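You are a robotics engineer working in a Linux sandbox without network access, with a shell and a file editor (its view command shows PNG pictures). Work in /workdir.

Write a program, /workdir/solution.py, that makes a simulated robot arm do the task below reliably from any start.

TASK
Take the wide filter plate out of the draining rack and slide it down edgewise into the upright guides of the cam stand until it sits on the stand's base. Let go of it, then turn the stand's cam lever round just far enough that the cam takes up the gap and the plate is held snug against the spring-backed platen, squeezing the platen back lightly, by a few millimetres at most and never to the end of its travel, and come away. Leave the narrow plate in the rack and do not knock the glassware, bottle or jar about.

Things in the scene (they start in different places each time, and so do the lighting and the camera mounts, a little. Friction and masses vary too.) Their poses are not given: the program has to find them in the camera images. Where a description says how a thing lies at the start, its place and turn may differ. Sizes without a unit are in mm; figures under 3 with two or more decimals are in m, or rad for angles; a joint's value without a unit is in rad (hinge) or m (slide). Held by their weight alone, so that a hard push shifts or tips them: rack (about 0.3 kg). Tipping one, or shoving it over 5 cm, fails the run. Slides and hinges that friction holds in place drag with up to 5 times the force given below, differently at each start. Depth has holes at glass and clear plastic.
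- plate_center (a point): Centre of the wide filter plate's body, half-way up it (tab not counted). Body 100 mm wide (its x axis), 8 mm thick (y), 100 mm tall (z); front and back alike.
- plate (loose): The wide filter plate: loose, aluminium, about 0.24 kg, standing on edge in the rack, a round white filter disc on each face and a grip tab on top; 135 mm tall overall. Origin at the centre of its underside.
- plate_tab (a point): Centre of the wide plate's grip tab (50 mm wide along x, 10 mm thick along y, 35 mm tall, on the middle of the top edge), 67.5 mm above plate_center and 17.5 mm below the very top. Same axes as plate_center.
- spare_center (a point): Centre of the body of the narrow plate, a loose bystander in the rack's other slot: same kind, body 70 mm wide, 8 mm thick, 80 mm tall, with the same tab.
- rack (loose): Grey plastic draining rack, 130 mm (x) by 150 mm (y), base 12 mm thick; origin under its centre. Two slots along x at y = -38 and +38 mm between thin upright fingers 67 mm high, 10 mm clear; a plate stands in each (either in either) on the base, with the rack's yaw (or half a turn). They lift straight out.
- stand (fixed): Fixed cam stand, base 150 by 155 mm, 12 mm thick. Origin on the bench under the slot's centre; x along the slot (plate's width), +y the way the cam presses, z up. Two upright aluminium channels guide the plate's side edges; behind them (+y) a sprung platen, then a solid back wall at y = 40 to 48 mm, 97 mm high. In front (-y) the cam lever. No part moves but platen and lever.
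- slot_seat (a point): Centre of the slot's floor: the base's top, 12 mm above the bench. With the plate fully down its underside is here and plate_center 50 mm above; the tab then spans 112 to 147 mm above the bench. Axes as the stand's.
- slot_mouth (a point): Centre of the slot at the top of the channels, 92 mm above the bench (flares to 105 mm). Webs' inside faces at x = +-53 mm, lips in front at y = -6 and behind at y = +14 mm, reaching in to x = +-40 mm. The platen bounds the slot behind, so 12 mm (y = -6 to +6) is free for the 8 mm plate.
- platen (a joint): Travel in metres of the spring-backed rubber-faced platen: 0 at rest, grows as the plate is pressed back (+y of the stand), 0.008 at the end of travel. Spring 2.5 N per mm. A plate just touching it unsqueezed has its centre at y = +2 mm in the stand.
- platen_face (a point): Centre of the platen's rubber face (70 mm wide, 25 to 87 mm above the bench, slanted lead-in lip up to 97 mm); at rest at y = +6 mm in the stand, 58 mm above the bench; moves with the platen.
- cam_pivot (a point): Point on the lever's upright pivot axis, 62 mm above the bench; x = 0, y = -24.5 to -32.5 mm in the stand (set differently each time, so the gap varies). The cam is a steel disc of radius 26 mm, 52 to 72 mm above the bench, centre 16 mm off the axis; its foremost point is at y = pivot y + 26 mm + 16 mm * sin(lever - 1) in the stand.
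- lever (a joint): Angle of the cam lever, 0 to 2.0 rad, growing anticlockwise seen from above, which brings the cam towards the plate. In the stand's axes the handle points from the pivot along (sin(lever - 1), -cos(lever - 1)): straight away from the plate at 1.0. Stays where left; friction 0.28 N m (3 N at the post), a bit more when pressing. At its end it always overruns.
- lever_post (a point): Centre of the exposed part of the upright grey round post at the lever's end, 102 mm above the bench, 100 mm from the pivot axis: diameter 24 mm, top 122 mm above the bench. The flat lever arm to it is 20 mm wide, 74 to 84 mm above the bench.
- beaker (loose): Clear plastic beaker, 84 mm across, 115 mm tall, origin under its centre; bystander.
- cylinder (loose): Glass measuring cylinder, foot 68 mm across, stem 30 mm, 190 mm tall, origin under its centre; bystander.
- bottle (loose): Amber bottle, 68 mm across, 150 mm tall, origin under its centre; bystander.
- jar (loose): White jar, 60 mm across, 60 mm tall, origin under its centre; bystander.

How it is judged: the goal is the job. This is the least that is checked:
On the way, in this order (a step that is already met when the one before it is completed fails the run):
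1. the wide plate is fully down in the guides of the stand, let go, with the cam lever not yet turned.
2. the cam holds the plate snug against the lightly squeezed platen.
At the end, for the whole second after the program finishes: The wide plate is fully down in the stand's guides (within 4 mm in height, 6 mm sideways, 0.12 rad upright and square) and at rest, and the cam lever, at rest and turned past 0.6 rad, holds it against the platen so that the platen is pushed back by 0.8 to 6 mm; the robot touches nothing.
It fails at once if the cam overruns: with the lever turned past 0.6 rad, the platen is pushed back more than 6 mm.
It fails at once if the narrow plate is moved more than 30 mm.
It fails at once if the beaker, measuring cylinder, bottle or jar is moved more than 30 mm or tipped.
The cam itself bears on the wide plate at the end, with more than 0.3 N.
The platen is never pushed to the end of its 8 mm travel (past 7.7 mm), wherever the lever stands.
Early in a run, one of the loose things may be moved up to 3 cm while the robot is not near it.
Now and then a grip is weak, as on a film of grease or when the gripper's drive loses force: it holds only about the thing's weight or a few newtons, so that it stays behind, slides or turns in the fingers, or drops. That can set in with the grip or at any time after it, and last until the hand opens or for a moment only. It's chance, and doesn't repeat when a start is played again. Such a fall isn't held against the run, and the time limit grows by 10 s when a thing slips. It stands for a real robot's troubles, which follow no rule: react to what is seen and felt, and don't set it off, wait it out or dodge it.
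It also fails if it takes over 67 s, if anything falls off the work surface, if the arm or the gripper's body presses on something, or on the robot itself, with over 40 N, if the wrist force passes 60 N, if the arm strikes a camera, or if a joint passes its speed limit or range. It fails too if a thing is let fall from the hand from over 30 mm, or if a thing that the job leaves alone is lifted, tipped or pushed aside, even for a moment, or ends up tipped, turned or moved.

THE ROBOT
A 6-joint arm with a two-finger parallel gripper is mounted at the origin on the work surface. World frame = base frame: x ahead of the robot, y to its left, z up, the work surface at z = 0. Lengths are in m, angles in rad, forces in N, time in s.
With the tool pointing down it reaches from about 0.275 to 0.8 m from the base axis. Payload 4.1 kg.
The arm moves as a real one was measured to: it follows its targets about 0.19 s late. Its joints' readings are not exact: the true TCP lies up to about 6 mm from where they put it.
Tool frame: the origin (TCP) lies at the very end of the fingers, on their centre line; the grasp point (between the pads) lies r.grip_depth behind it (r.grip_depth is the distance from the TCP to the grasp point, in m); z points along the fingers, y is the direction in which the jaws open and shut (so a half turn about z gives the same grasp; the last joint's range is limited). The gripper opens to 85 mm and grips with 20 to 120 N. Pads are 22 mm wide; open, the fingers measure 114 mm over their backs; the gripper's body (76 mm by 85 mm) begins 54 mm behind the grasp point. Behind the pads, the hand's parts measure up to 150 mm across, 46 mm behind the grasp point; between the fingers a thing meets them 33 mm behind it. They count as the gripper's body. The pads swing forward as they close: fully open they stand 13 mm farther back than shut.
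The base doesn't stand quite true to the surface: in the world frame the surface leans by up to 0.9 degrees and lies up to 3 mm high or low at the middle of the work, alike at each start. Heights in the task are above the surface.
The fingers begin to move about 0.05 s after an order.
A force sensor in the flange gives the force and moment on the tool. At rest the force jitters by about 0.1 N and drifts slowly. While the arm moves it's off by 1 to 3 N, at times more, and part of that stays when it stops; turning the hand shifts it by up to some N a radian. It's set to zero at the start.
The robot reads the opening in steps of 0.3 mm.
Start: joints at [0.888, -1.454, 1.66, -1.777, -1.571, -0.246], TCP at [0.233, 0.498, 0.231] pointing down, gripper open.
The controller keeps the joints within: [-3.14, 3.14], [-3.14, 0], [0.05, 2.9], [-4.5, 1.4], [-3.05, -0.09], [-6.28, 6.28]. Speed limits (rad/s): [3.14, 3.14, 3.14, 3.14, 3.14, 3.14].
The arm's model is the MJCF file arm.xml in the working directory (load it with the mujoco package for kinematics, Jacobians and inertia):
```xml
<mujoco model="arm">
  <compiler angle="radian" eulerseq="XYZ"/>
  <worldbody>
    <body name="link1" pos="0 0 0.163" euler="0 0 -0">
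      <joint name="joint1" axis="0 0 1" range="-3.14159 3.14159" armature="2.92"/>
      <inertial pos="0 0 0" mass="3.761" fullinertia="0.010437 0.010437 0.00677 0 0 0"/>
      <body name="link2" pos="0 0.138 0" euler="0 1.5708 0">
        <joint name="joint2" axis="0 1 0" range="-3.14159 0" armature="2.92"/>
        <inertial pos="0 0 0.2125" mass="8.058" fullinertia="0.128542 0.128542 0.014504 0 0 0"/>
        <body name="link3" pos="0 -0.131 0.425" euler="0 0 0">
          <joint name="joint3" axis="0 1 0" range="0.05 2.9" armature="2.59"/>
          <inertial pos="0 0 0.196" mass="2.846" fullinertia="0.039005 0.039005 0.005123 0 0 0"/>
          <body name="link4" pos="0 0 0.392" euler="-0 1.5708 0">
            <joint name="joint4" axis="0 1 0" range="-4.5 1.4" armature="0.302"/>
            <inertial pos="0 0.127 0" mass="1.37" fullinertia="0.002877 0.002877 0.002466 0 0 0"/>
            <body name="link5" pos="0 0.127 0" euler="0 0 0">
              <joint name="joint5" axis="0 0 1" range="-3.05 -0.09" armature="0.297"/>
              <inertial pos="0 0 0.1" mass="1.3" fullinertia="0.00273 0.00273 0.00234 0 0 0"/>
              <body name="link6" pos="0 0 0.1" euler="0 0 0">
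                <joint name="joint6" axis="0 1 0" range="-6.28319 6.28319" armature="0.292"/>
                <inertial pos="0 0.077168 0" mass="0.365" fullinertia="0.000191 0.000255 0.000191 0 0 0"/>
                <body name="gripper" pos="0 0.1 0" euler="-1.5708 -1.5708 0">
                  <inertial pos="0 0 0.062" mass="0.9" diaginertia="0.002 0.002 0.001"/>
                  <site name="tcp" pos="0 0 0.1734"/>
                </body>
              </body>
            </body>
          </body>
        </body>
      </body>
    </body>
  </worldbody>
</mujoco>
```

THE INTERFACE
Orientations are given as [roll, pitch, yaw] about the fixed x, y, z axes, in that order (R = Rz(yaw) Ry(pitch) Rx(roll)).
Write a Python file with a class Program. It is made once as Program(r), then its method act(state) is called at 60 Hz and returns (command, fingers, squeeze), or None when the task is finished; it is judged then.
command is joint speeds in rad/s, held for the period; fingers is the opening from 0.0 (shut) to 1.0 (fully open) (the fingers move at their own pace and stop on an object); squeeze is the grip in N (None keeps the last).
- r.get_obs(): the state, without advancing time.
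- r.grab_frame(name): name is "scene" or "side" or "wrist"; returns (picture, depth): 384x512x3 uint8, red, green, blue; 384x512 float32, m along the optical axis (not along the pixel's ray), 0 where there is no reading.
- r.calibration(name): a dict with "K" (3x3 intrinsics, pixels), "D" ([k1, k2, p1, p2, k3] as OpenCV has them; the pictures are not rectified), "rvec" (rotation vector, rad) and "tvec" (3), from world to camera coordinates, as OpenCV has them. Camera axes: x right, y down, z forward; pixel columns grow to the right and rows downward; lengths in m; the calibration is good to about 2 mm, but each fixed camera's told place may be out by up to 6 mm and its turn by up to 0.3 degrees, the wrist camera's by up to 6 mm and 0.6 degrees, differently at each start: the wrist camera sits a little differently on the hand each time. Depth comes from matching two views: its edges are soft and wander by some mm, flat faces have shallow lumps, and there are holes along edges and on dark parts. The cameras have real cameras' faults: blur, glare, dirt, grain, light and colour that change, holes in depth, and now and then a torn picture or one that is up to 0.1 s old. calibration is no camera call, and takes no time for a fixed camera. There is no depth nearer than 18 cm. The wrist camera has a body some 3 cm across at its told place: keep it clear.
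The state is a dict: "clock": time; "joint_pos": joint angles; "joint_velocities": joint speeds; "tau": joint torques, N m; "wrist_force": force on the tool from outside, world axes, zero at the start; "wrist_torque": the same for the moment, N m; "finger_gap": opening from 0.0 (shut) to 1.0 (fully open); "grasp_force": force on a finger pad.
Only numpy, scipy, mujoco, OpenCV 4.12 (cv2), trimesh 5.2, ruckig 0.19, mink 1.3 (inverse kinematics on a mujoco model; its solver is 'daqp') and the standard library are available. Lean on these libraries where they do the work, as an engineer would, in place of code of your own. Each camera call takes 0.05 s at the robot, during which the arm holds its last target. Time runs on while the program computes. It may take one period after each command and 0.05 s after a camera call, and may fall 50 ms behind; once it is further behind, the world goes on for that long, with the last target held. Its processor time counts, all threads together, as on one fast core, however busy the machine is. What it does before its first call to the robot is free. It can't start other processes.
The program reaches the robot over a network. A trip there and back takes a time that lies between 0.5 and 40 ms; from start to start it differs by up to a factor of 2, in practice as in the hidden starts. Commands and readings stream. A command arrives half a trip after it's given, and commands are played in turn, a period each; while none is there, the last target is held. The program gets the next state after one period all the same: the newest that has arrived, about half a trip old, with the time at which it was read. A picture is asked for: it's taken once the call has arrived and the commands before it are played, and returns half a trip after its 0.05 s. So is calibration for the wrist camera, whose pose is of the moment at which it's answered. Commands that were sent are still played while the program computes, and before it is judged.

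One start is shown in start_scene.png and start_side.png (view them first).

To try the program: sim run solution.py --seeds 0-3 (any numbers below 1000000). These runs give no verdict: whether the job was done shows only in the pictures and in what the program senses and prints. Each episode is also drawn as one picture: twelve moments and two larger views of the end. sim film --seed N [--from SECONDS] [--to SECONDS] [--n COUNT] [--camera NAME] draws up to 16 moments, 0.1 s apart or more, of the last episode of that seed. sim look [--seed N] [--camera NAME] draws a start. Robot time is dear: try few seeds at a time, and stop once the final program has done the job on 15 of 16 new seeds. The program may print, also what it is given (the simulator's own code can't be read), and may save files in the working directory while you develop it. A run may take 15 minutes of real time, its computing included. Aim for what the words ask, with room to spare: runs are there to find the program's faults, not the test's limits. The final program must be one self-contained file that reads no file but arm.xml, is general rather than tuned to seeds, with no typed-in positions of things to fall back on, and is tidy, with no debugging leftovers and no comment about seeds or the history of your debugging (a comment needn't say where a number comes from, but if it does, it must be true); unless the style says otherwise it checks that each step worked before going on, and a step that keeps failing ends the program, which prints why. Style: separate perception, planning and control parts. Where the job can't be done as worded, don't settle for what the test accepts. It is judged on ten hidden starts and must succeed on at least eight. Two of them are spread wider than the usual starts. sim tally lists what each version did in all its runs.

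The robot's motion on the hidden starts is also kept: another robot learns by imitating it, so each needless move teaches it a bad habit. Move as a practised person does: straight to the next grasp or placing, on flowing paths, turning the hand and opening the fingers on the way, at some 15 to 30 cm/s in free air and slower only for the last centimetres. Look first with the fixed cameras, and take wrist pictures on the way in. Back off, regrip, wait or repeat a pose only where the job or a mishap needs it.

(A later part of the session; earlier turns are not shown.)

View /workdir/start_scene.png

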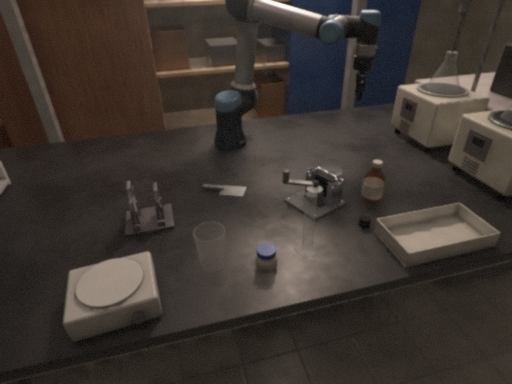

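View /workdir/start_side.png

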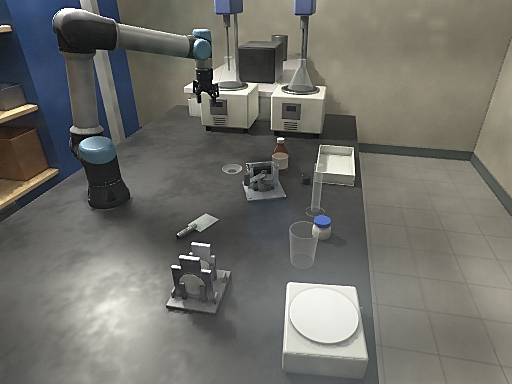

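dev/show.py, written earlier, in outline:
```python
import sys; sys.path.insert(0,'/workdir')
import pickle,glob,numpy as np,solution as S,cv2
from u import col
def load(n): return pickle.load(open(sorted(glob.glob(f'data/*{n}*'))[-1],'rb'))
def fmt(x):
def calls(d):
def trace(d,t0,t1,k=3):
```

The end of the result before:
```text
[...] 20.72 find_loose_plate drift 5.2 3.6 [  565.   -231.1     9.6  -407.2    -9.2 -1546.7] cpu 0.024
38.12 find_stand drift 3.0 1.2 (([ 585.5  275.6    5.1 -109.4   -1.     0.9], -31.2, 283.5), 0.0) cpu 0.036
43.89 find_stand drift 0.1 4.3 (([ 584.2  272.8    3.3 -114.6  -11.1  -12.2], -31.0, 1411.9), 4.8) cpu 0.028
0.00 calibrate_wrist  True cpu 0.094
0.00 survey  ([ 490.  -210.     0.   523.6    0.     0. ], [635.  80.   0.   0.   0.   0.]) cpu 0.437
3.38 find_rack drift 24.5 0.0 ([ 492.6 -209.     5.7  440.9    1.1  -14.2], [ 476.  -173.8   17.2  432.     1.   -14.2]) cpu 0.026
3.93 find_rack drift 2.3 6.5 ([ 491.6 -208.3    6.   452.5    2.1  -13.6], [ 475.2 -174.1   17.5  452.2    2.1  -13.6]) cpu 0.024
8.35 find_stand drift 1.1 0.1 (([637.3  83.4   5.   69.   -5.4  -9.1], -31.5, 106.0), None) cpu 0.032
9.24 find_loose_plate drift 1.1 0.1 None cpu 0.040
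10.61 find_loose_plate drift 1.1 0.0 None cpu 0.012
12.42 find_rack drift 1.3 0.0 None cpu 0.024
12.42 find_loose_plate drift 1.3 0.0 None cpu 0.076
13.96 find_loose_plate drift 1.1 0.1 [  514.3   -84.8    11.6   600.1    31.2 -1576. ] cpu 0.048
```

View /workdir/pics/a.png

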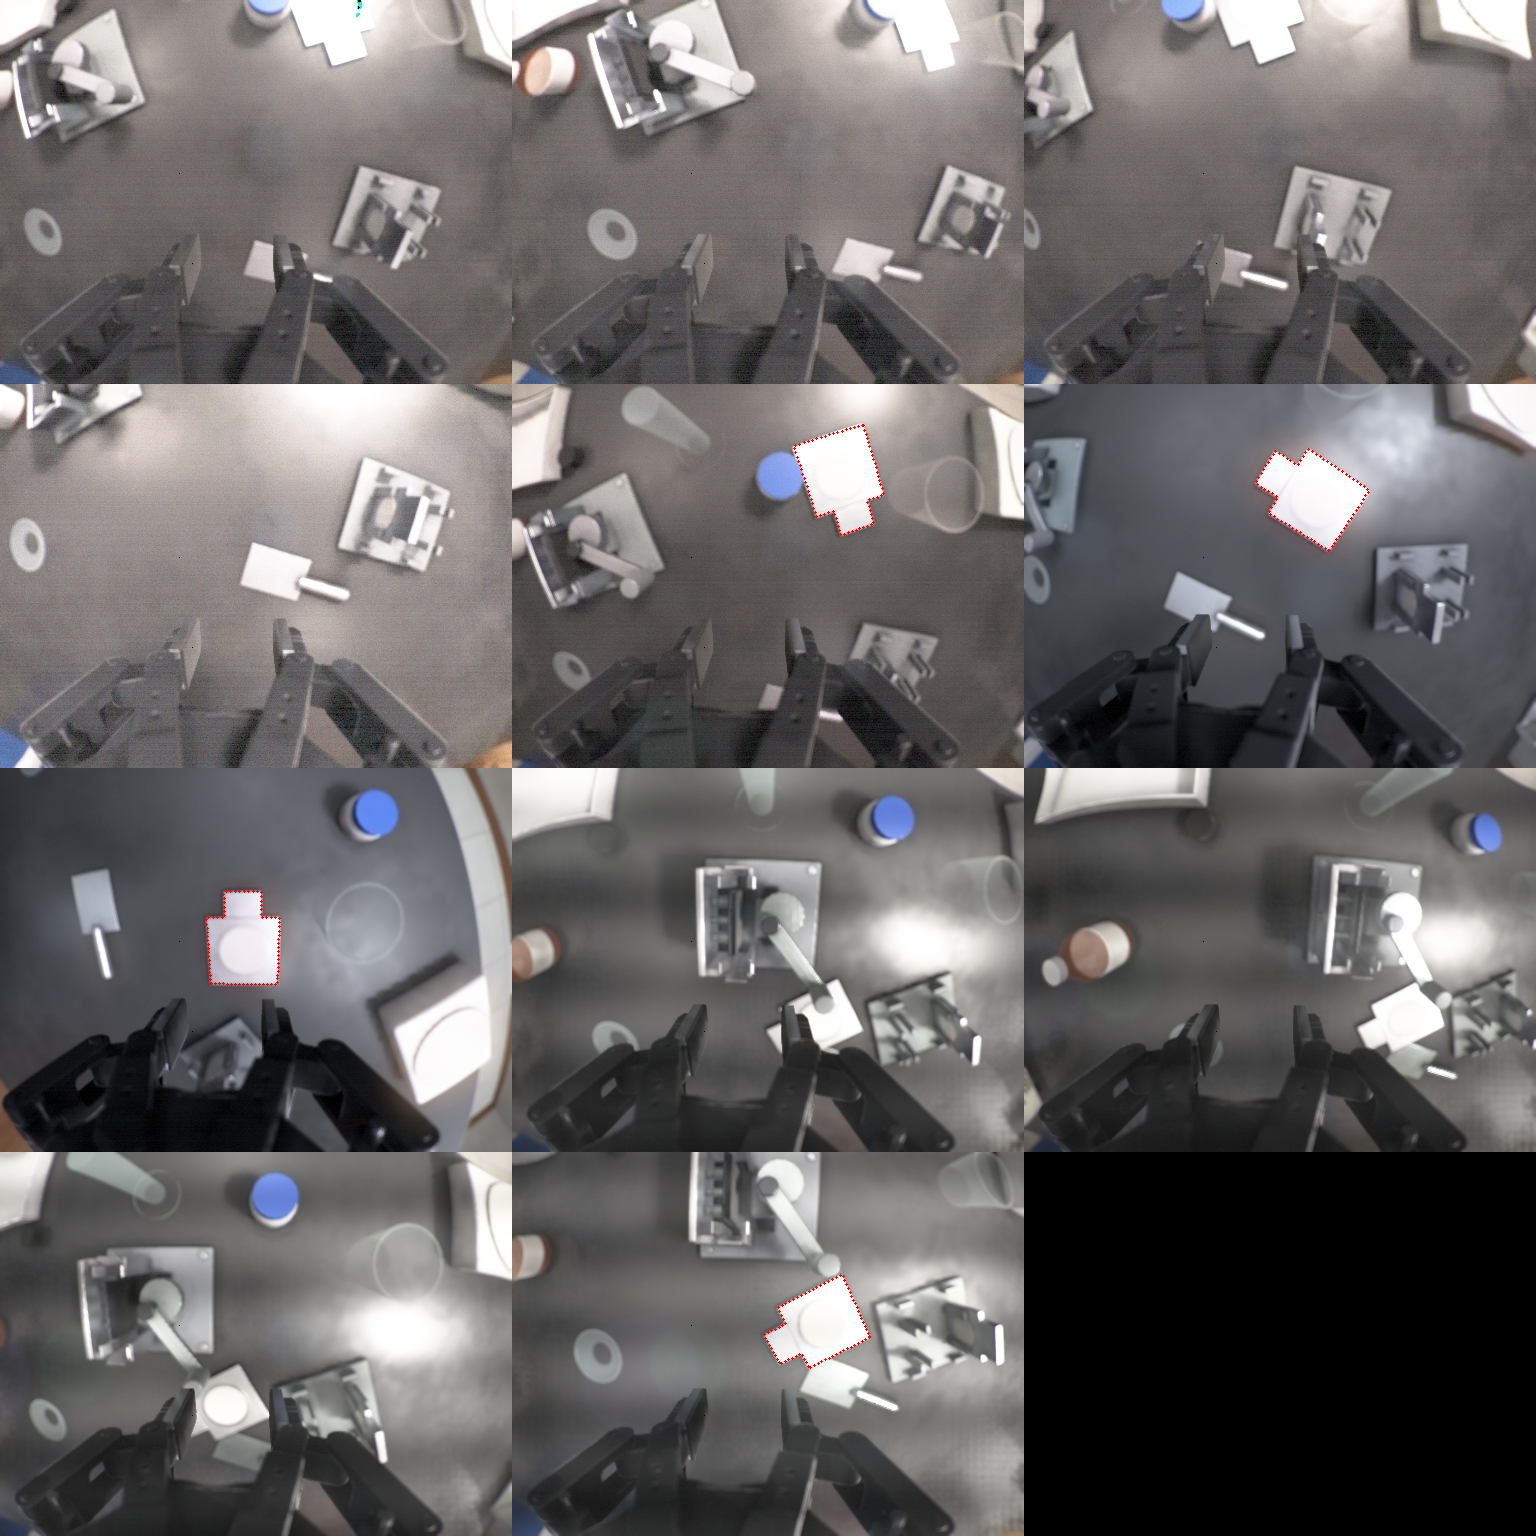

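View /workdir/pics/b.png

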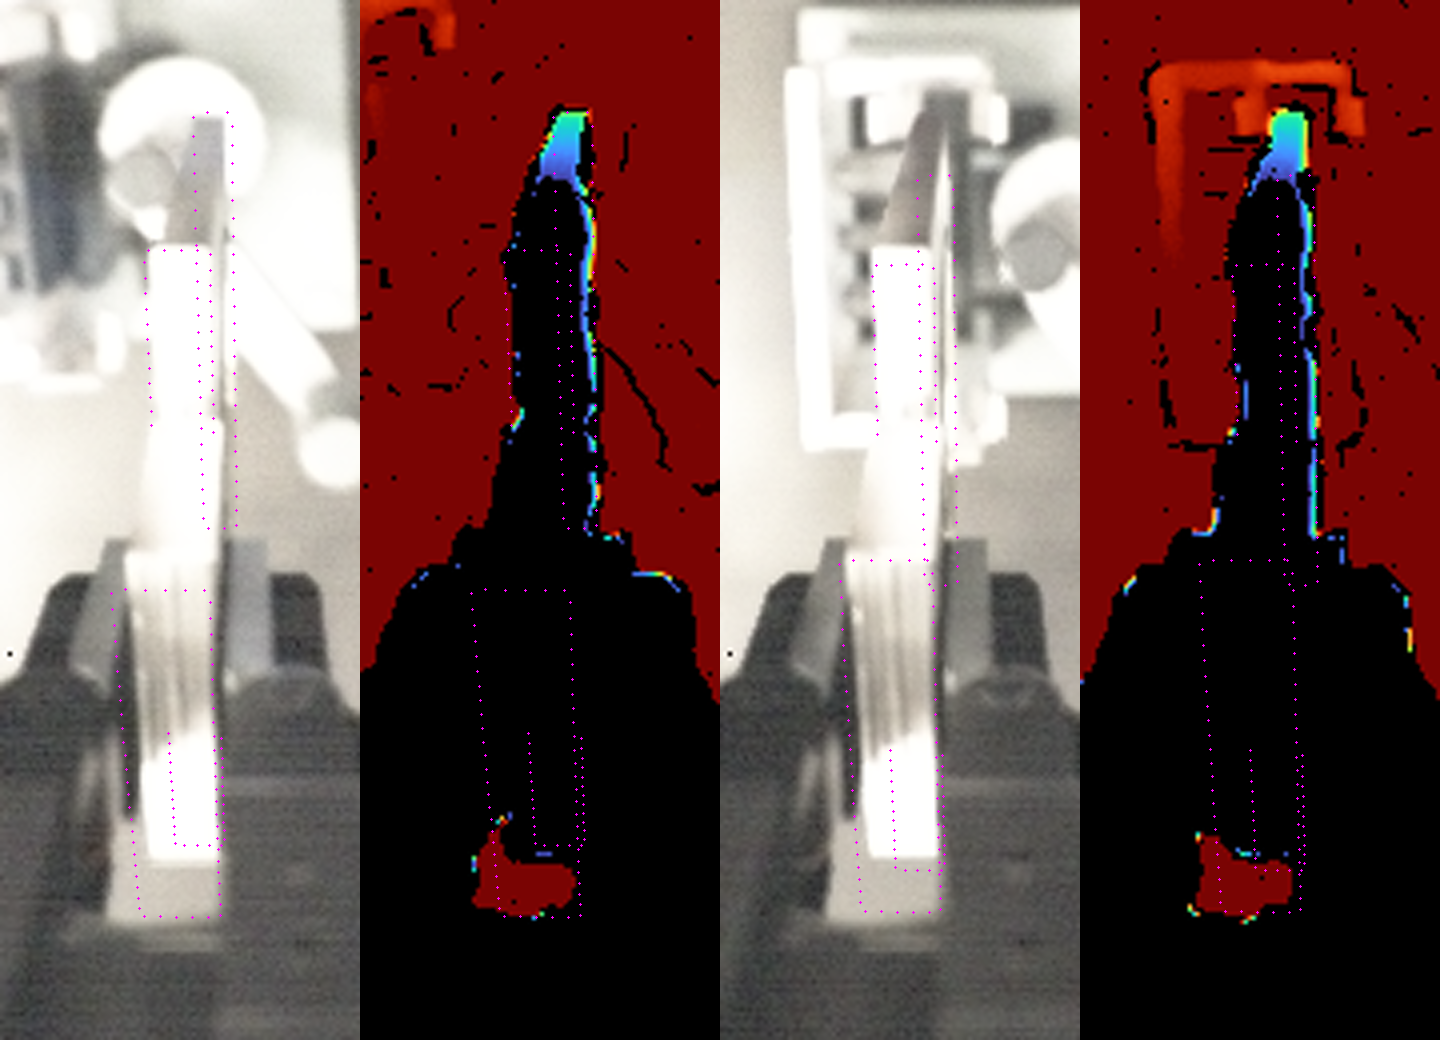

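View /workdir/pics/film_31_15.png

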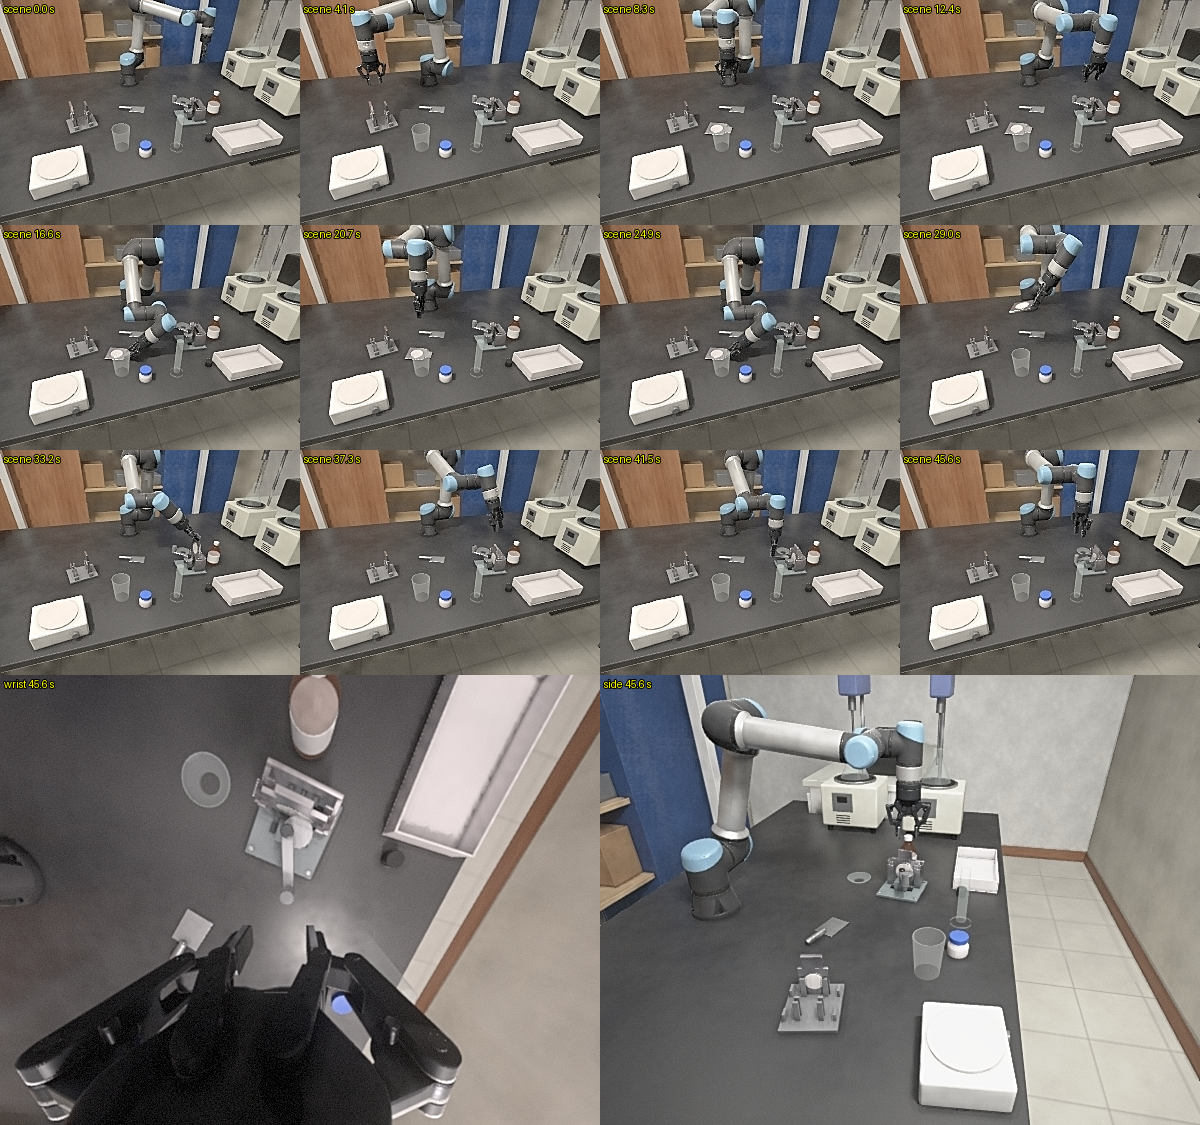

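```bash
cd /workdir; python dev/show.py 29808 16.3 18.5 3 | grep -v find_; echo;  python dev/show.py 29808 25.7 27 4 | grep -v find_; echo; python dev/show.py 29808 31.5 35.7 8 | grep -v find_; echo; python dev/show.py _2453 12.2 15.5 1 | grep -v find_ | awk -F'F ' '{split($2,a,/[][ ]+/); if (a[4]>3) print}'
cat > dev/t6.py <<'E'
from show import *
for nm in sys.argv[1:]:
    d=load(nm);L=S.Lens(d['cal']['wrist']);c=[c for c in d['calls'] if c[1]=='find_loose_plate' and c[4] is not None][0]
    v=S.View(L,*d['frames'][c[2][0][1]][1],c[2][0][2]).level();plate=c[4]
    st=S.Stand(*[c for c in d['calls'] if c[1]=='find_stand' and c[4]][-1][4][0]);rack=[c for c in d['calls'] if c[1]=='find_rack' and c[4]][-1][4][0]
    P=S.Program.__new__(S.Program);P.arm=S.Arm();P.arm.sense(d['log'][-1][0]);P.arm.engage(d['bench']);P.eyes=S.Perception.__new__(S.Perception);P.eyes.columns=d['columns'];P.rack=rack;P.stand=st
    hf,af=S.RegraspPlanner.hand_fits,S.RegraspPlanner.arm_follows
    def h(s,hand,g):
        o=hf(s,hand,g);L_=S.transform(np.linalg.inv(hand),s.obstacles);m=S.distance_to_boxes(L_,S.HAND_BULK)<.003
        print('  fits',g.width,fmt(hand@S.DOWN),o,m.sum(),s.obstacles[m].mean(0)*1e3 if m.any() else '');return o
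    def a(s,hs): o=af(s,hs);print('  follows',o,s.arm.scratch.joints,fmt(s.arm.scratch.frame()@S.DOWN));return o
    S.RegraspPlanner.hand_fits,S.RegraspPlanner.arm_follows=h,a
    print(nm,fmt(plate))
    try: next(P.take_fallen(plate,v));print('ok')
    except S.Failure as e: print(e)
    S.RegraspPlanner.hand_fits,S.RegraspPlanner.arm_follows=hf,af
E
python dev/t6.py 29809 29811
```

```text
0.00 calibrate_wrist  True cpu 0.072
0.00 survey  ([  480.   -365.      0.  -3010.7     0.      0. ], [580. 280.   0.   0.   0.   0.]) cpu 0.395
16.32 er/take_fallen [ 607.6 -131.8   16.1 1163.2] [-0.9 -2.  -2.2] F [ 0.1  0.4 -0.8] M [10.1 -4.7 -0. ] gap 65.9 g 0
16.38 er/take_fallen [ 607.4 -132.2   15.6 1163.2] [-0.9 -2.  -2.3] F [-0.2  0.1 -0.7] M [10.1 -4.7 -0. ] gap 65.9 g 0
16.43 er/take_fallen [ 607.2 -132.7   15.1 1163.2] [-0.9 -2.  -2.3] F [-0.5  0.1 -0.8] M [10.  -4.7  0.1] gap 65.9 g 0
16.48 er/take_fallen [ 607.  -133.1   14.6 1163.3] [-0.8 -2.  -2.3] F [-0.2  0.2 -0.8] M [10.  -4.6  0.1] gap 65.9 g 0
16.52 er/take_fallen [ 606.8 -133.6   14.1 1163.2] [-0.8 -2.  -2.3] F [-0.8  0.2 -0.8] M [10.  -4.7  0.1] gap 65.9 g 0
16.57 er/take_fallen [ 606.7 -134.    13.6 1163.2] [-0.9 -2.  -2.3] F [-0.3 -0.3 -1. ] M [10.  -4.6  0. ] gap 65.9 g 0
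16.62 er/take_fallen [ 606.5 -134.5   13.1 1163.2] [-0.9 -2.  -2.3] F [-0.3 -0.2 -0.5] M [10.1 -4.7  0.1] gap 65.9 g 0
16.68 er/take_fallen [ 606.3 -134.9   12.5 1163.2] [-0.9 -2.  -2.3] F [-0.5 -0.3 -0.2] M [10.2 -4.7 -0.1] gap 65.9 g 0
16.73 er/take_fallen [ 606.1 -135.4   12.  1163.3] [-0.9 -2.  -2.3] F [ 0.  -0.1 -0.4] M [10.2 -4.6 -0. ] gap 65.9 g 0
16.77 er/take_fallen [ 605.9 -135.8   11.5 1163.2] [-0.9 -2.  -2.3] F [-0.3 -0.1 -0.3] M [10.2 -4.7 -0. ] gap 65.9 g 0
16.82 er/take_fallen [ 605.7 -136.3   11.  1163.2] [-0.9 -2.  -2.3] F [-0.3 -0.1 -0.2] M [10.2 -4.6 -0.1] gap 65.9 g 0
16.88 er/take_fallen [ 605.5 -136.7   10.5 1163.2] [-0.9 -2.  -2.3] F [ 0.2 -0.4 -0.3] M [10.1 -4.6 -0.1] gap 65.9 g 0
16.93 er/take_fallen [ 605.3 -137.2   10.  1163.2] [-0.9 -2.  -2.3] F [-0.3 -0.5 -0.8] M [10.  -4.7 -0.1] gap 65.9 g 0
16.98 er/take_fallen [ 605.1 -137.6    9.5 1163.2] [-0.9 -2.  -2.3] F [-0.4 -0.9  0.2] M [10.2 -4.7  0. ] gap 65.9 g 0
17.02 er/take_fallen [ 605.  -138.     9.1 1163.2] [-0.8 -1.8  0.1] F [-1.3  7.7  8.9] M [11.1  5.6 -8.8] gap 65.9 g 4
17.07 er/take_fallen [ 605.1 -138.1    9.  1163.1] [-0.7 -1.3  0.6] F [-2.2 13.7 15.4] M [ 12.3  13.8 -15.9] gap 65.9 g 8
17.12 er/take_fallen [ 605.  -138.2    9.1 1163.2] [-0.2 -0.1  1.7] F [-0.  12.5 11. ] M [ 16.4   6.4 -11.6] gap 65.9 g 6
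17.18 er/take_fallen [ 604.9 -138.6    9.3 1162.9] [0.5 1.7 2.7] F [1.2 4.1 3.3] M [11.3 -2.8 -2.2] gap 65.9 g 2
17.23 er/take_fallen [ 604.7 -138.8    9.4 1163. ] [1.3 3.2 3.2] F [-0.5 -0.3 -1.3] M [ 9.8 -4.7 -0. ] gap 65.9 g 0
17.27 er/take_fallen [ 604.7 -138.6    9.9 1163.3] [1.6 3.7 2.9] F [-1.  -0.4 -1.7] M [ 9.8 -4.6 -0.1] gap 65.9 g 0
17.32 er/take_fallen [ 605.  -137.9   10.6 1163.2] [1.4 3.2 2.1] F [-0.9 -0.8 -1. ] M [ 9.7 -4.6  0. ] gap 65.9 g 0
17.38 er/take_fallen [ 605.4 -137.1   11.4 1163.1] [1.  2.3 1.4] F [-1.  -1.  -0.6] M [ 9.8 -4.7  0. ] gap 65.9 g 0
17.43 er/take_fallen [ 605.7 -136.3   11.9 1163.1] [0.6 1.5 0.9] F [-1.1 -0.7 -1.4] M [ 9.9 -4.7  0.1] gap 65.9 g 0
17.48 er/take_fallen [ 606.  -135.7   12.3 1163.1] [0.4 1.  0.5] F [-0.5 -1.2 -1.2] M [10.  -4.7  0.2] gap 65.9 g 0
17.52 ke_fallen/grip [ 606.1 -135.3   12.5 1163.2] [0.2 0.6 0.3] F [-0.4 -0.8 -1.3] M [ 9.9 -4.7  0.1] gap 65.9 g 0
17.57 ke_fallen/grip [ 606.2 -135.1   12.6 1163.2] [0.1 0.4 0.2] F [-0.4 -0.9 -1.2] M [ 9.8 -4.7  0.1] gap 65.3 g 0
17.62 ke_fallen/grip [ 606.3 -134.9   12.7 1163.2] [0.1 0.2 0.1] F [-0.8 -0.7 -1.3] M [ 9.9 -4.7  0.1] gap 59.1 g 0
17.68 ke_fallen/grip [ 606.3 -134.8   12.7 1163.2] [0.  0.1 0.1] F [-0.8 -0.4 -1.1] M [ 9.9 -4.7  0.1] gap 51.9 g 0
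17.73 carry [ 606.6 -134.9   13.1 1162.6] [-0.2  0.2 -0.3] F [-1.  -0.2  3.3] M [ 4.2 -0.8 -0.5] gap 46.3 g 102
17.77 carry [ 606.6 -134.9   13.3 1162.5] [-0.2  0.2 -0. ] F [-0.5 -0.8  3.6] M [ 2.  -0.7  0.1] gap 46.3 g 102
17.82 carry [ 606.6 -134.9   13.3 1162.5] [-0.2  0.2  1.5] F [-0.6 -1.1  3.5] M [ 2.1 -0.9  0.3] gap 46.3 g 102
17.88 carry [ 606.6 -134.9   13.3 1162.5] [-0.2  0.2  4.5] F [-0.1 -1.4  2.1] M [ 3.5 -3.1  1.8] gap 46.3 g 102
17.93 carry [ 606.5 -134.8   13.4 1162.9] [-0.1  0.1  9.1] F [-0.4 -0.9 -2. ] M [11.2 -5.6  0.7] gap 46.3 g 102
17.98 carry [ 606.3 -134.7   14.  1163.4] [ 0.1 -0.  14.1] F [-1.  -0.4 -2.1] M [12.2 -5.5 -0.2] gap 48.8 g 33
18.02 carry [ 606.2 -134.7   15.7 1163.8] [ 0.2 -0.  18.4] F [-0.5 -0.2 -1.7] M [11.2 -5.1 -0.2] gap 49.7 g 6
18.07 carry [ 606.2 -134.7   18.7 1163.9] [ 0.2 -0.  21.4] F [-1.3 -0.4 -2.1] M [10.6 -4.7 -0.4] gap 49.7 g 2
18.12 carry [ 606.2 -134.7   22.6 1163.8] [ 0.1 -0.  23.5] F [-0.6 -1.  -1.6] M [10.4 -4.7  0. ] gap 48.8 g 0
18.18 carry [ 606.3 -134.7   27.3 1163.7] [ 0.  -0.  24.8] F [-0.5 -0.7 -2.6] M [10.1 -4.8  0.1] gap 40.9 g 0
18.23 carry [ 606.4 -134.7   32.6 1163.6] [-0.  -0.  25.5] F [-0.1 -1.  -2.4] M [ 9.9 -4.8  0.1] gap 33.1 g 0
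18.27 carry [ 606.4 -134.7   38.1 1163.4] [-0.1  0.  26. ] F [-0.4 -0.4 -2.3] M [ 9.9 -4.7  0. ] gap 25.3 g 0
18.32 recover [ 606.5 -134.7   43.8 1163.4] [-0.1 -0.  26.3] F [-1.2 -0.8 -1.4] M [ 9.9 -4.7  0.1] gap 17.2 g 0
18.38 recover [ 606.5 -134.7   49.7 1163.3] [-0.1  0.  26.5] F [-0.1 -0.6 -1.3] M [ 9.7 -4.6  0.1] gap 11.3 g 0
18.43 recover [ 606.5 -134.7   55.6 1163.3] [-0.1  0.  25.9] F [ 0.4 -1.5 -2.1] M [ 9.9 -4.7 -0. ] gap 17.8 g 0
18.48 recover [ 606.5 -134.7   61.5 1163.2] [-0.1  0.  23.9] F [-0.7  0.2 -1.5] M [10.  -4.7  0.2] gap 25.0 g 0

0.00 calibrate_wrist  True cpu 0.072
0.00 survey  ([  480.   -365.      0.  -3010.7     0.      0. ], [580. 280.   0.   0.   0.   0.]) cpu 0.395
25.72 er/take_fallen [ 606.  -135.9   10.6 1155.2] [1.4 3.1 2.2] F [-0.4 -0.8 -1.6] M [ 9.6 -4.4  0. ] gap 65.9 g 0
25.78 er/take_fallen [ 606.5 -134.7   11.6 1155. ] [0.8 2.  1.2] F [-0.2 -0.4 -0.7] M [ 9.6 -4.5  0.1] gap 65.9 g 0
25.85 er/take_fallen [ 606.9 -133.9   12.2 1155. ] [0.4 1.1 0.6] F [-0.4 -0.6 -1.2] M [ 9.8 -4.5  0.1] gap 65.9 g 0
25.92 ke_fallen/grip [ 607.2 -133.3   12.5 1155.1] [0.2 0.6 0.3] F [-0.8 -0.5 -0.9] M [ 9.8 -4.5  0.1] gap 65.9 g 0
25.98 ke_fallen/grip [ 607.3 -133.    12.6 1155.1] [0.1 0.3 0.1] F [-0.5 -0.4 -1. ] M [ 9.8 -4.5  0.1] gap 63.4 g 0
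26.05 ke_fallen/grip [ 607.3 -132.9   12.7 1155.1] [0.1 0.1 0.1] F [-0.5 -0.4 -1. ] M [ 9.8 -4.5  0.1] gap 54.1 g 0
26.12 carry [ 607.6 -132.9   13.2 1154.6] [-0.2  0.2 -0.3] F [-0.6 -0.4  3.5] M [ 3.8 -0.6 -0.3] gap 46.3 g 102
26.18 carry [ 607.6 -132.9   13.3 1154.5] [-0.2  0.2  0.3] F [-0.6 -0.5  3.3] M [ 2.  -0.  -0.1] gap 46.3 g 102
26.25 carry [ 607.6 -132.9   13.3 1154.5] [-0.2  0.2  3.3] F [-0.2 -1.   3. ] M [ 2.4 -1.   0.7] gap 46.3 g 102
26.32 carry [ 607.5 -132.8   13.5 1154.8] [-0.1  0.1  9. ] F [ 0.  -0.6 -1.6] M [10.7 -5.1  0.8] gap 46.3 g 102
26.38 carry [ 607.3 -132.7   14.5 1155.6] [ 0.1 -0.  15.6] F [-0.5 -0.9 -3.6] M [12.8 -6.1  0.3] gap 46.3 g 102
26.45 carry [ 607.2 -132.6   17.5 1155.9] [ 0.2 -0.1 20.6] F [-0.3 -0.4 -3.7] M [14.9 -6.7 -0.2] gap 46.3 g 103
26.52 carry [ 607.2 -132.6   22.4 1156. ] [ 0.2 -0.1 23.7] F [ 0.1 -0.4 -3.8] M [14.3 -6.5 -0.1] gap 46.3 g 102
26.58 carry [ 607.3 -132.6   28.8 1155.8] [ 0.1 -0.1 25.3] F [-1.2 -0.3 -3.7] M [14.2 -6.5 -0.1] gap 46.3 g 102
26.65 carry [ 607.3 -132.6   36.  1155.7] [ 0.  -0.1 26.1] F [-0.7 -0.3 -3. ] M [14.  -6.4 -0.1] gap 46.3 g 102
26.72 carry [ 607.4 -132.7   43.6 1155.6] [-0.  -0.1 26.5] F [-0.5 -0.  -4.2] M [13.9 -6.4 -0.1] gap 46.3 g 102
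26.78 carry [ 607.4 -132.7   51.4 1155.5] [-0.  -0.1 26.7] F [-0.4  0.  -2.8] M [13.9 -6.4 -0.1] gap 46.3 g 102
26.85 carry [ 607.4 -132.6   59.3 1155.5] [-0.  -0.1 26.8] F [ 0.5 -0.  -3.4] M [13.8 -6.4 -0.1] gap 46.3 g 102
26.92 carry [ 607.4 -132.7   67.3 1155.5] [-0.1 -0.1 26.9] F [-0.8  0.2 -2.9] M [13.8 -6.4  0. ] gap 46.3 g 102
26.98 carry [ 607.4 -132.7   75.2 1155.5] [-0.1 -0.1 26.9] F [ 0.4  0.9 -4.3] M [13.7 -6.4 -0.2] gap 46.3 g 102

0.00 calibrate_wrist  True cpu 0.072
0.00 survey  ([  480.   -365.      0.  -3010.7     0.      0. ], [580. 280.   0.   0.   0.   0.]) cpu 0.395
31.52 carry [ 585.2  273.4  227.6 1463.2] [ 0.1  0.1 -0.9] F [-0.9 -0.9  0.2] M [-15.5   1.4   0.4] gap 46.3 g 103
31.65 insert [ 585.2  273.5  226.8 1463.5] [ 0.1  0.  -1. ] F [-0.7 -0.7  0.1] M [-15.4   1.4   0.3] gap 46.3 g 103
31.78 insert [ 585.2  273.5  226.2 1463.7] [ 0.1  0.  -2.8] F [-0.8 -0.3  0.4] M [-15.2   1.5   0.3] gap 46.3 g 103
31.92 insert [ 585.2  273.5  224.4 1463.7] [ 0.1  0.  -3.5] F [-0.5 -0.4  0.8] M [-15.2   1.5   0.3] gap 46.3 g 103
32.05 insert [ 585.2  273.5  222.2 1463.6] [ 0.1  0.  -3.7] F [-0.7 -0.3  0.2] M [-15.4   1.5   0.3] gap 46.3 g 103
32.18 insert [ 585.2  273.5  219.9 1463.6] [ 0.1  0.  -3.7] F [-0.8 -0.5  0.5] M [-15.4   1.5   0.3] gap 46.3 g 103
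32.32 insert [ 585.2  273.5  217.5 1463.6] [ 0.1  0.  -3.8] F [-0.4 -0.6  0.3] M [-15.3   1.5   0.3] gap 46.3 g 103
32.45 insert [ 585.2  273.5  215.1 1463.6] [ 0.1  0.  -3.7] F [-0.6 -0.7 -0.1] M [-15.4   1.4   0.2] gap 46.3 g 103
32.58 insert [ 585.2  273.5  212.7 1463.6] [ 0.1  0.1 -3.7] F [-0.7  0.   0.6] M [-15.4   1.5   0.4] gap 46.3 g 103
32.72 insert [ 585.2  273.5  210.3 1463.6] [ 0.1  0.  -3.8] F [-0.9 -0.   0.3] M [-14.3   1.4   0.1] gap 46.3 g 103
32.85 insert [ 585.2  273.5  208.  1463.7] [ 0.1 -0.  -3.8] F [-0.7  0.3  1. ] M [-12.3   1.3  -0.2] gap 46.3 g 103
32.98 insert [ 585.2  273.6  205.6 1463.7] [ 0.1 -0.  -3.8] F [-0.5  1.1  0.7] M [-12.4   1.2  -0.3] gap 46.3 g 103
33.12 insert [ 585.2  273.5  203.1 1463.7] [ 0.1 -0.  -3.8] F [-0.8  0.3  0.5] M [-12.3   1.3  -0.3] gap 46.3 g 103
33.25 insert [ 585.1  273.6  200.7 1463.7] [ 0.1 -0.1 -4.1] F [-0.7  1.   1. ] M [-12.3   1.1  -0.3] gap 46.3 g 103
33.38 insert [ 585.2  273.5  198.2 1463.7] [ 0.1 -0.  -7.5] F [-0.5  0.6  0.9] M [-12.1   1.2  -0.3] gap 46.3 g 103
33.52 insert [ 585.2  273.6  194.  1463.9] [  0.1  -0.1 -10. ] F [-0.5  0.6  1.3] M [-12.    1.1  -0.4] gap 46.3 g 103
33.65 insert [ 585.2  273.6  188.  1463.7] [  0.1  -0.1 -10.7] F [-1.1  0.1  0.7] M [-11.7   1.2  -0.3] gap 46.3 g 103
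33.78 insert [ 585.2  273.6  181.6 1463.7] [  0.1  -0.1 -10.9] F [-1.6  0.7  0.4] M [-11.6   1.   -0.3] gap 46.3 g 103
33.92 insert [ 585.2  273.6  174.9 1463.7] [  0.1  -0.1 -10.9] F [-0.4  0.9 -0.2] M [-11.5   1.   -0.5] gap 46.3 g 103
34.05 insert [ 585.2  273.6  168.3 1463.7] [  0.1  -0.1 -10.9] F [-1.3  0.5  0.9] M [-11.1   1.1  -0.5] gap 46.3 g 103
34.18 insert [ 585.2  273.6  161.6 1463.8] [  0.1  -0.1 -10.9] F [-0.7  1.   0.8] M [-11.    1.   -0.6] gap 46.3 g 103
34.32 insert [ 585.2  273.6  155.  1463.8] [  0.1  -0.1 -11. ] F [-0.5  1.2  0.7] M [-10.5   0.9  -0.7] gap 46.3 g 103
34.45 insert [ 585.2  273.6  148.4 1463.9] [  0.1  -0.1 -10. ] F [-1.1  1.1  0.6] M [-10.    1.1  -0.8] gap 46.3 g 103
34.58 insert [ 585.1  273.6  142.1 1463.6] [ 0.1 -0.1 -3.6] F [-1.   1.1  0.5] M [-9.8  0.8 -0.9] gap 46.3 g 103
34.72 insert [ 585.1  273.7  139.2 1463.4] [ 0.2 -0.2 -1.4] F [-0.6  1.6  0.3] M [-9.5  1.  -1. ] gap 46.3 g 103
34.85 insert [ 585.1  273.7  138.4 1463.8] [ 0.1 -0.2 -2.7] F [-0.   2.   0.8] M [-9.2  1.  -0.9] gap 46.3 g 103
34.98 insert [ 585.1  273.7  136.8 1463.9] [ 0.1 -0.2 -3.3] F [-0.2  2.1  1.1] M [-9.2  1.  -1. ] gap 46.3 g 103
35.12 insert [ 585.1  273.7  134.8 1463.8] [ 0.1 -0.2 -3.4] F [-0.7  2.3  0.9] M [-8.9  0.8 -1. ] gap 46.3 g 103
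35.25 insert [ 585.1  273.7  132.8 1463.8] [ 0.1 -0.2 -3.5] F [-1.   1.8  0.2] M [-8.7  0.7 -1.1] gap 46.3 g 103
35.38 insert [ 585.1  273.7  130.6 1463.8] [ 0.1 -0.2 -3.5] F [-0.6  2.4  0.7] M [-8.5  0.9 -1.2] gap 46.3 g 103
35.52 let_go [ 585.5  274.   129.6 1466.4] [-0.3 -0.5  0.3] F [-3.3  1.1 14.6] M [15.5  0.3  5.2] gap 46.3 g 104
35.65 _stand/look_at [ 585.2  273.5  128.8 1464.2] [ 0.  -0.   1.3] F [-0.7 -0.5  1.9] M [-11.8   1.2   0.2] gap 60.6 g 0

12.49 insert [ 670.1   44.4  202.1 -119.9] [  0.1  -0.  -10.3] F [ 0.  -3.5  8.3] M [-0.6  7.8 -0.6] gap 9.4 g 33
12.51 carry [ 670.2   44.4  201.6 -119.9] [-0.1 -0.   0. ] F [-1.9 -3.2 17. ] M [ 0.1 12.3 -0.6] gap 9.4 g 34
12.53 carry [ 670.4   44.4  201.3 -119.9] [-0.1 -0.   0.3] F [-4.3 -3.2 22.5] M [ 0.6 18.7 -0.5] gap 9.4 g 35
12.54 carry [ 670.5   44.4  201.1 -119.8] [-0.3 -0.   0.6] F [-4.3 -3.2 26. ] M [ 0.8 18.2 -0.6] gap 9.4 g 35
12.56 carry [ 670.6   44.4  200.8 -119.8] [-0.4 -0.   1. ] F [-6.9 -2.8 32.3] M [ 1.4 23.5 -0.5] gap 9.4 g 36
12.57 carry [ 670.8   44.4  200.6 -119.7] [-0.5 -0.   1.4] F [-9.4 -2.6 38.2] M [ 2.1 30.  -0.6] gap 9.4 g 37
12.59 carry [ 670.9   44.4  200.6 -119.7] [-0.6 -0.   1.8] F [-8.7 -2.8 35.6] M [ 1.3 27.  -0.7] gap 9.4 g 37
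12.61 carry [ 670.8   44.4  200.7 -119.6] [-0.6 -0.1  2.2] F [-5.4 -3.3 29.3] M [ 0.4 18.8 -0.6] gap 9.4 g 36
12.62 carry [ 670.8   44.4  200.7 -119.6] [-0.6 -0.1  2.8] F [-2.6 -3.8 23.8] M [-0.3 11.5 -0.6] gap 9.4 g 35
12.64 carry [ 670.8   44.4  200.9 -119.6] [-0.5 -0.1  3.5] F [-0.6 -3.9 19.5] M [-0.8  5.9 -0.6] gap 9.4 g 34
12.66 carry [ 670.8   44.4  201.  -119.6] [-0.5 -0.   4.4] F [ 1.7 -4.2 15.8] M [-1.2  1.3 -0.5] gap 9.4 g 34
12.68 carry [ 670.8   44.4  201.1 -119.6] [-0.5 -0.   5.5] F [ 2.2 -4.2 11.5] M [-0.9  0.  -0.4] gap 9.4 g 33
12.69 carry [ 670.7   44.4  201.2 -119.7] [-0.5 -0.   6.8] F [ 3.5 -4.5  8.9] M [-1.3 -4.  -0.5] gap 9.4 g 33
12.71 carry [ 670.7   44.4  201.3 -119.7] [-0.5 -0.   8.3] F [ 5.1 -4.7  6.1] M [-1.7 -7.9 -0.5] gap 9.4 g 32
12.72 carry [ 670.7   44.3  201.5 -119.7] [-0.4 -0.   9.9] F [ 5.1 -4.6  5. ] M [-2.  -7.1 -0.6] gap 9.4 g 32
14.92 insert [ 670.2   44.8  201.8 -122. ] [  0.1  -0.  -10.8] F [-0.8 -4.9 11.2] M [-0.5  9.4 -0.5] gap 9.4 g 33
29809 [  820.6  -108.5     9.3  1966.6    10.4 -1565.1]
  fits 0.05 [ 720.4 -150.3   12.1  405.8 -765.1  -14.4] False 13 [ 711.8 -211.2   71.5]
  fits 0.05 [ 720.4 -150.3   12.1  405.8 -765.1  -14.4] False 13 [ 711.8 -211.2   71.5]
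  fits 0.05 [ 719.7 -150.6    9.5  401.7 -515.1  -12. ] False 40 [ 716.4 -210.2   85. ]
  fits 0.05 [ 719.7 -150.6    9.5  401.7 -515.1  -12. ] False 40 [ 716.4 -210.2   85. ]
  fits 0.05 [ 719.  -150.9    6.6  398.6 -265.1  -10.8] False 64 [ 722.9 -210.3   88.1]
  fits 0.05 [ 719.  -150.9    6.6  398.6 -265.1  -10.8] False 64 [ 722.9 -210.3   88.1]
  fits 0.05 [  720.4  -150.3    12.1 -2735.8   765.1    14.4] False 13 [ 711.8 -211.2   71.5]
  fits 0.05 [  719.7  -150.6     9.5 -2739.9   515.1    12. ] False 40 [ 716.4 -210.2   85. ]
  fits 0.05 [  719.   -150.9     6.6 -2743.    265.1    10.8] False 64 [ 722.9 -210.3   88.1]
  fits 0.05 [  720.4  -150.3    12.1 -2735.8   765.1    14.4] False 13 [ 711.8 -211.2   71.5]
  fits 0.05 [  719.7  -150.6     9.5 -2739.9   515.1    12. ] False 40 [ 716.4 -210.2   85. ]
  fits 0.05 [  719.   -150.9     6.6 -2743.    265.1    10.8] False 64 [ 722.9 -210.3   88.1]
the fallen plate's tab cannot be reached
29811 [  514.3   -84.8    11.6   600.1    31.2 -1576. ]
  fits 0.05 [ 453.     4.9   13.3 -940.1 -775.5  -43.7] False 0 
  fits 0.05 [ 452.5    5.4   10.6 -952.6 -525.7  -36. ] False 0 
  fits 0.05 [ 453.     4.9   13.3 2201.5  775.5   43.7] False 0 
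  fits 0.05 [ 452.     6.     7.7 -961.9 -275.8  -32.4] True 0 
  fits 0.05 [ 444.3   20.5   65.4 -961.9 -275.8  -32.4] True 0 
  fits 0.0 [  636.4    87.8   127.  -1482.9  1290.9    19.6] True 0 
  follows False [-0.5 -1.   1.2 -0.7 -0.6  0.5] [  636.4    87.8   300.  -1482.9  1290.9    19.6]
  fits 0.05 [ 452.5    5.4   10.6 2189.   525.7   36. ] False 0 
  fits 0.05 [ 453.     4.9   13.3 -940.1 -775.5  -43.7] False 0 
  fits 0.05 [ 452.     6.     7.7 2179.7  275.8   32.4] True 0 
  fits 0.05 [ 444.3   20.5   65.4 2179.7  275.8   32.4] True 0 
  fits 0.0 [  636.4    87.8   127.   1658.7 -1290.9   -19.6] True 0 
  follows False [-0.5 -1.   1.2 -0.7 -0.6 -2.7] [  636.4    87.8   300.   1658.7 -1290.9   -19.6]
  fits 0.05 [ 452.5    5.4   10.6 -952.6 -525.7  -36. ] False 0 
  fits 0.05 [ 452.     6.     7.7 -961.9 -275.8  -32.4] True 0 
  fits 0.05 [ 444.3   20.5   65.4 -961.9 -275.8  -32.4] True 0 
  fits 0.0 [ 636.8   81.2  127.1 1619.6 1309.   -21. ] True 0 
  follows False [ 0.3 -1.   1.2 -1.  -2.8 -0.8] [ 636.8   81.2  300.  1619.6 1309.   -21. ]
  fits 0.05 [ 453.     4.9   13.3 2201.5  775.5   43.7] False 0 
  fits 0.05 [ 452.5    5.4   10.6 2189.   525.7   36. ] False 0 
  fits 0.05 [ 452.     6.     7.7 2179.7  275.8   32.4] True 0 
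  fits 0.05 [ 444.3   20.5   65.4 2179.7  275.8   32.4] True 0 
  fits 0.0 [  636.8    81.2   127.1 -1522.  -1309.     21. ] True 0 
  follows False [ 0.3 -1.3  1.8 -2.5 -2.6  1.1] [  613.6    71.7   300.  -1059.7 -1110.8    22.5]
the fallen plate's tab cannot be reached
```

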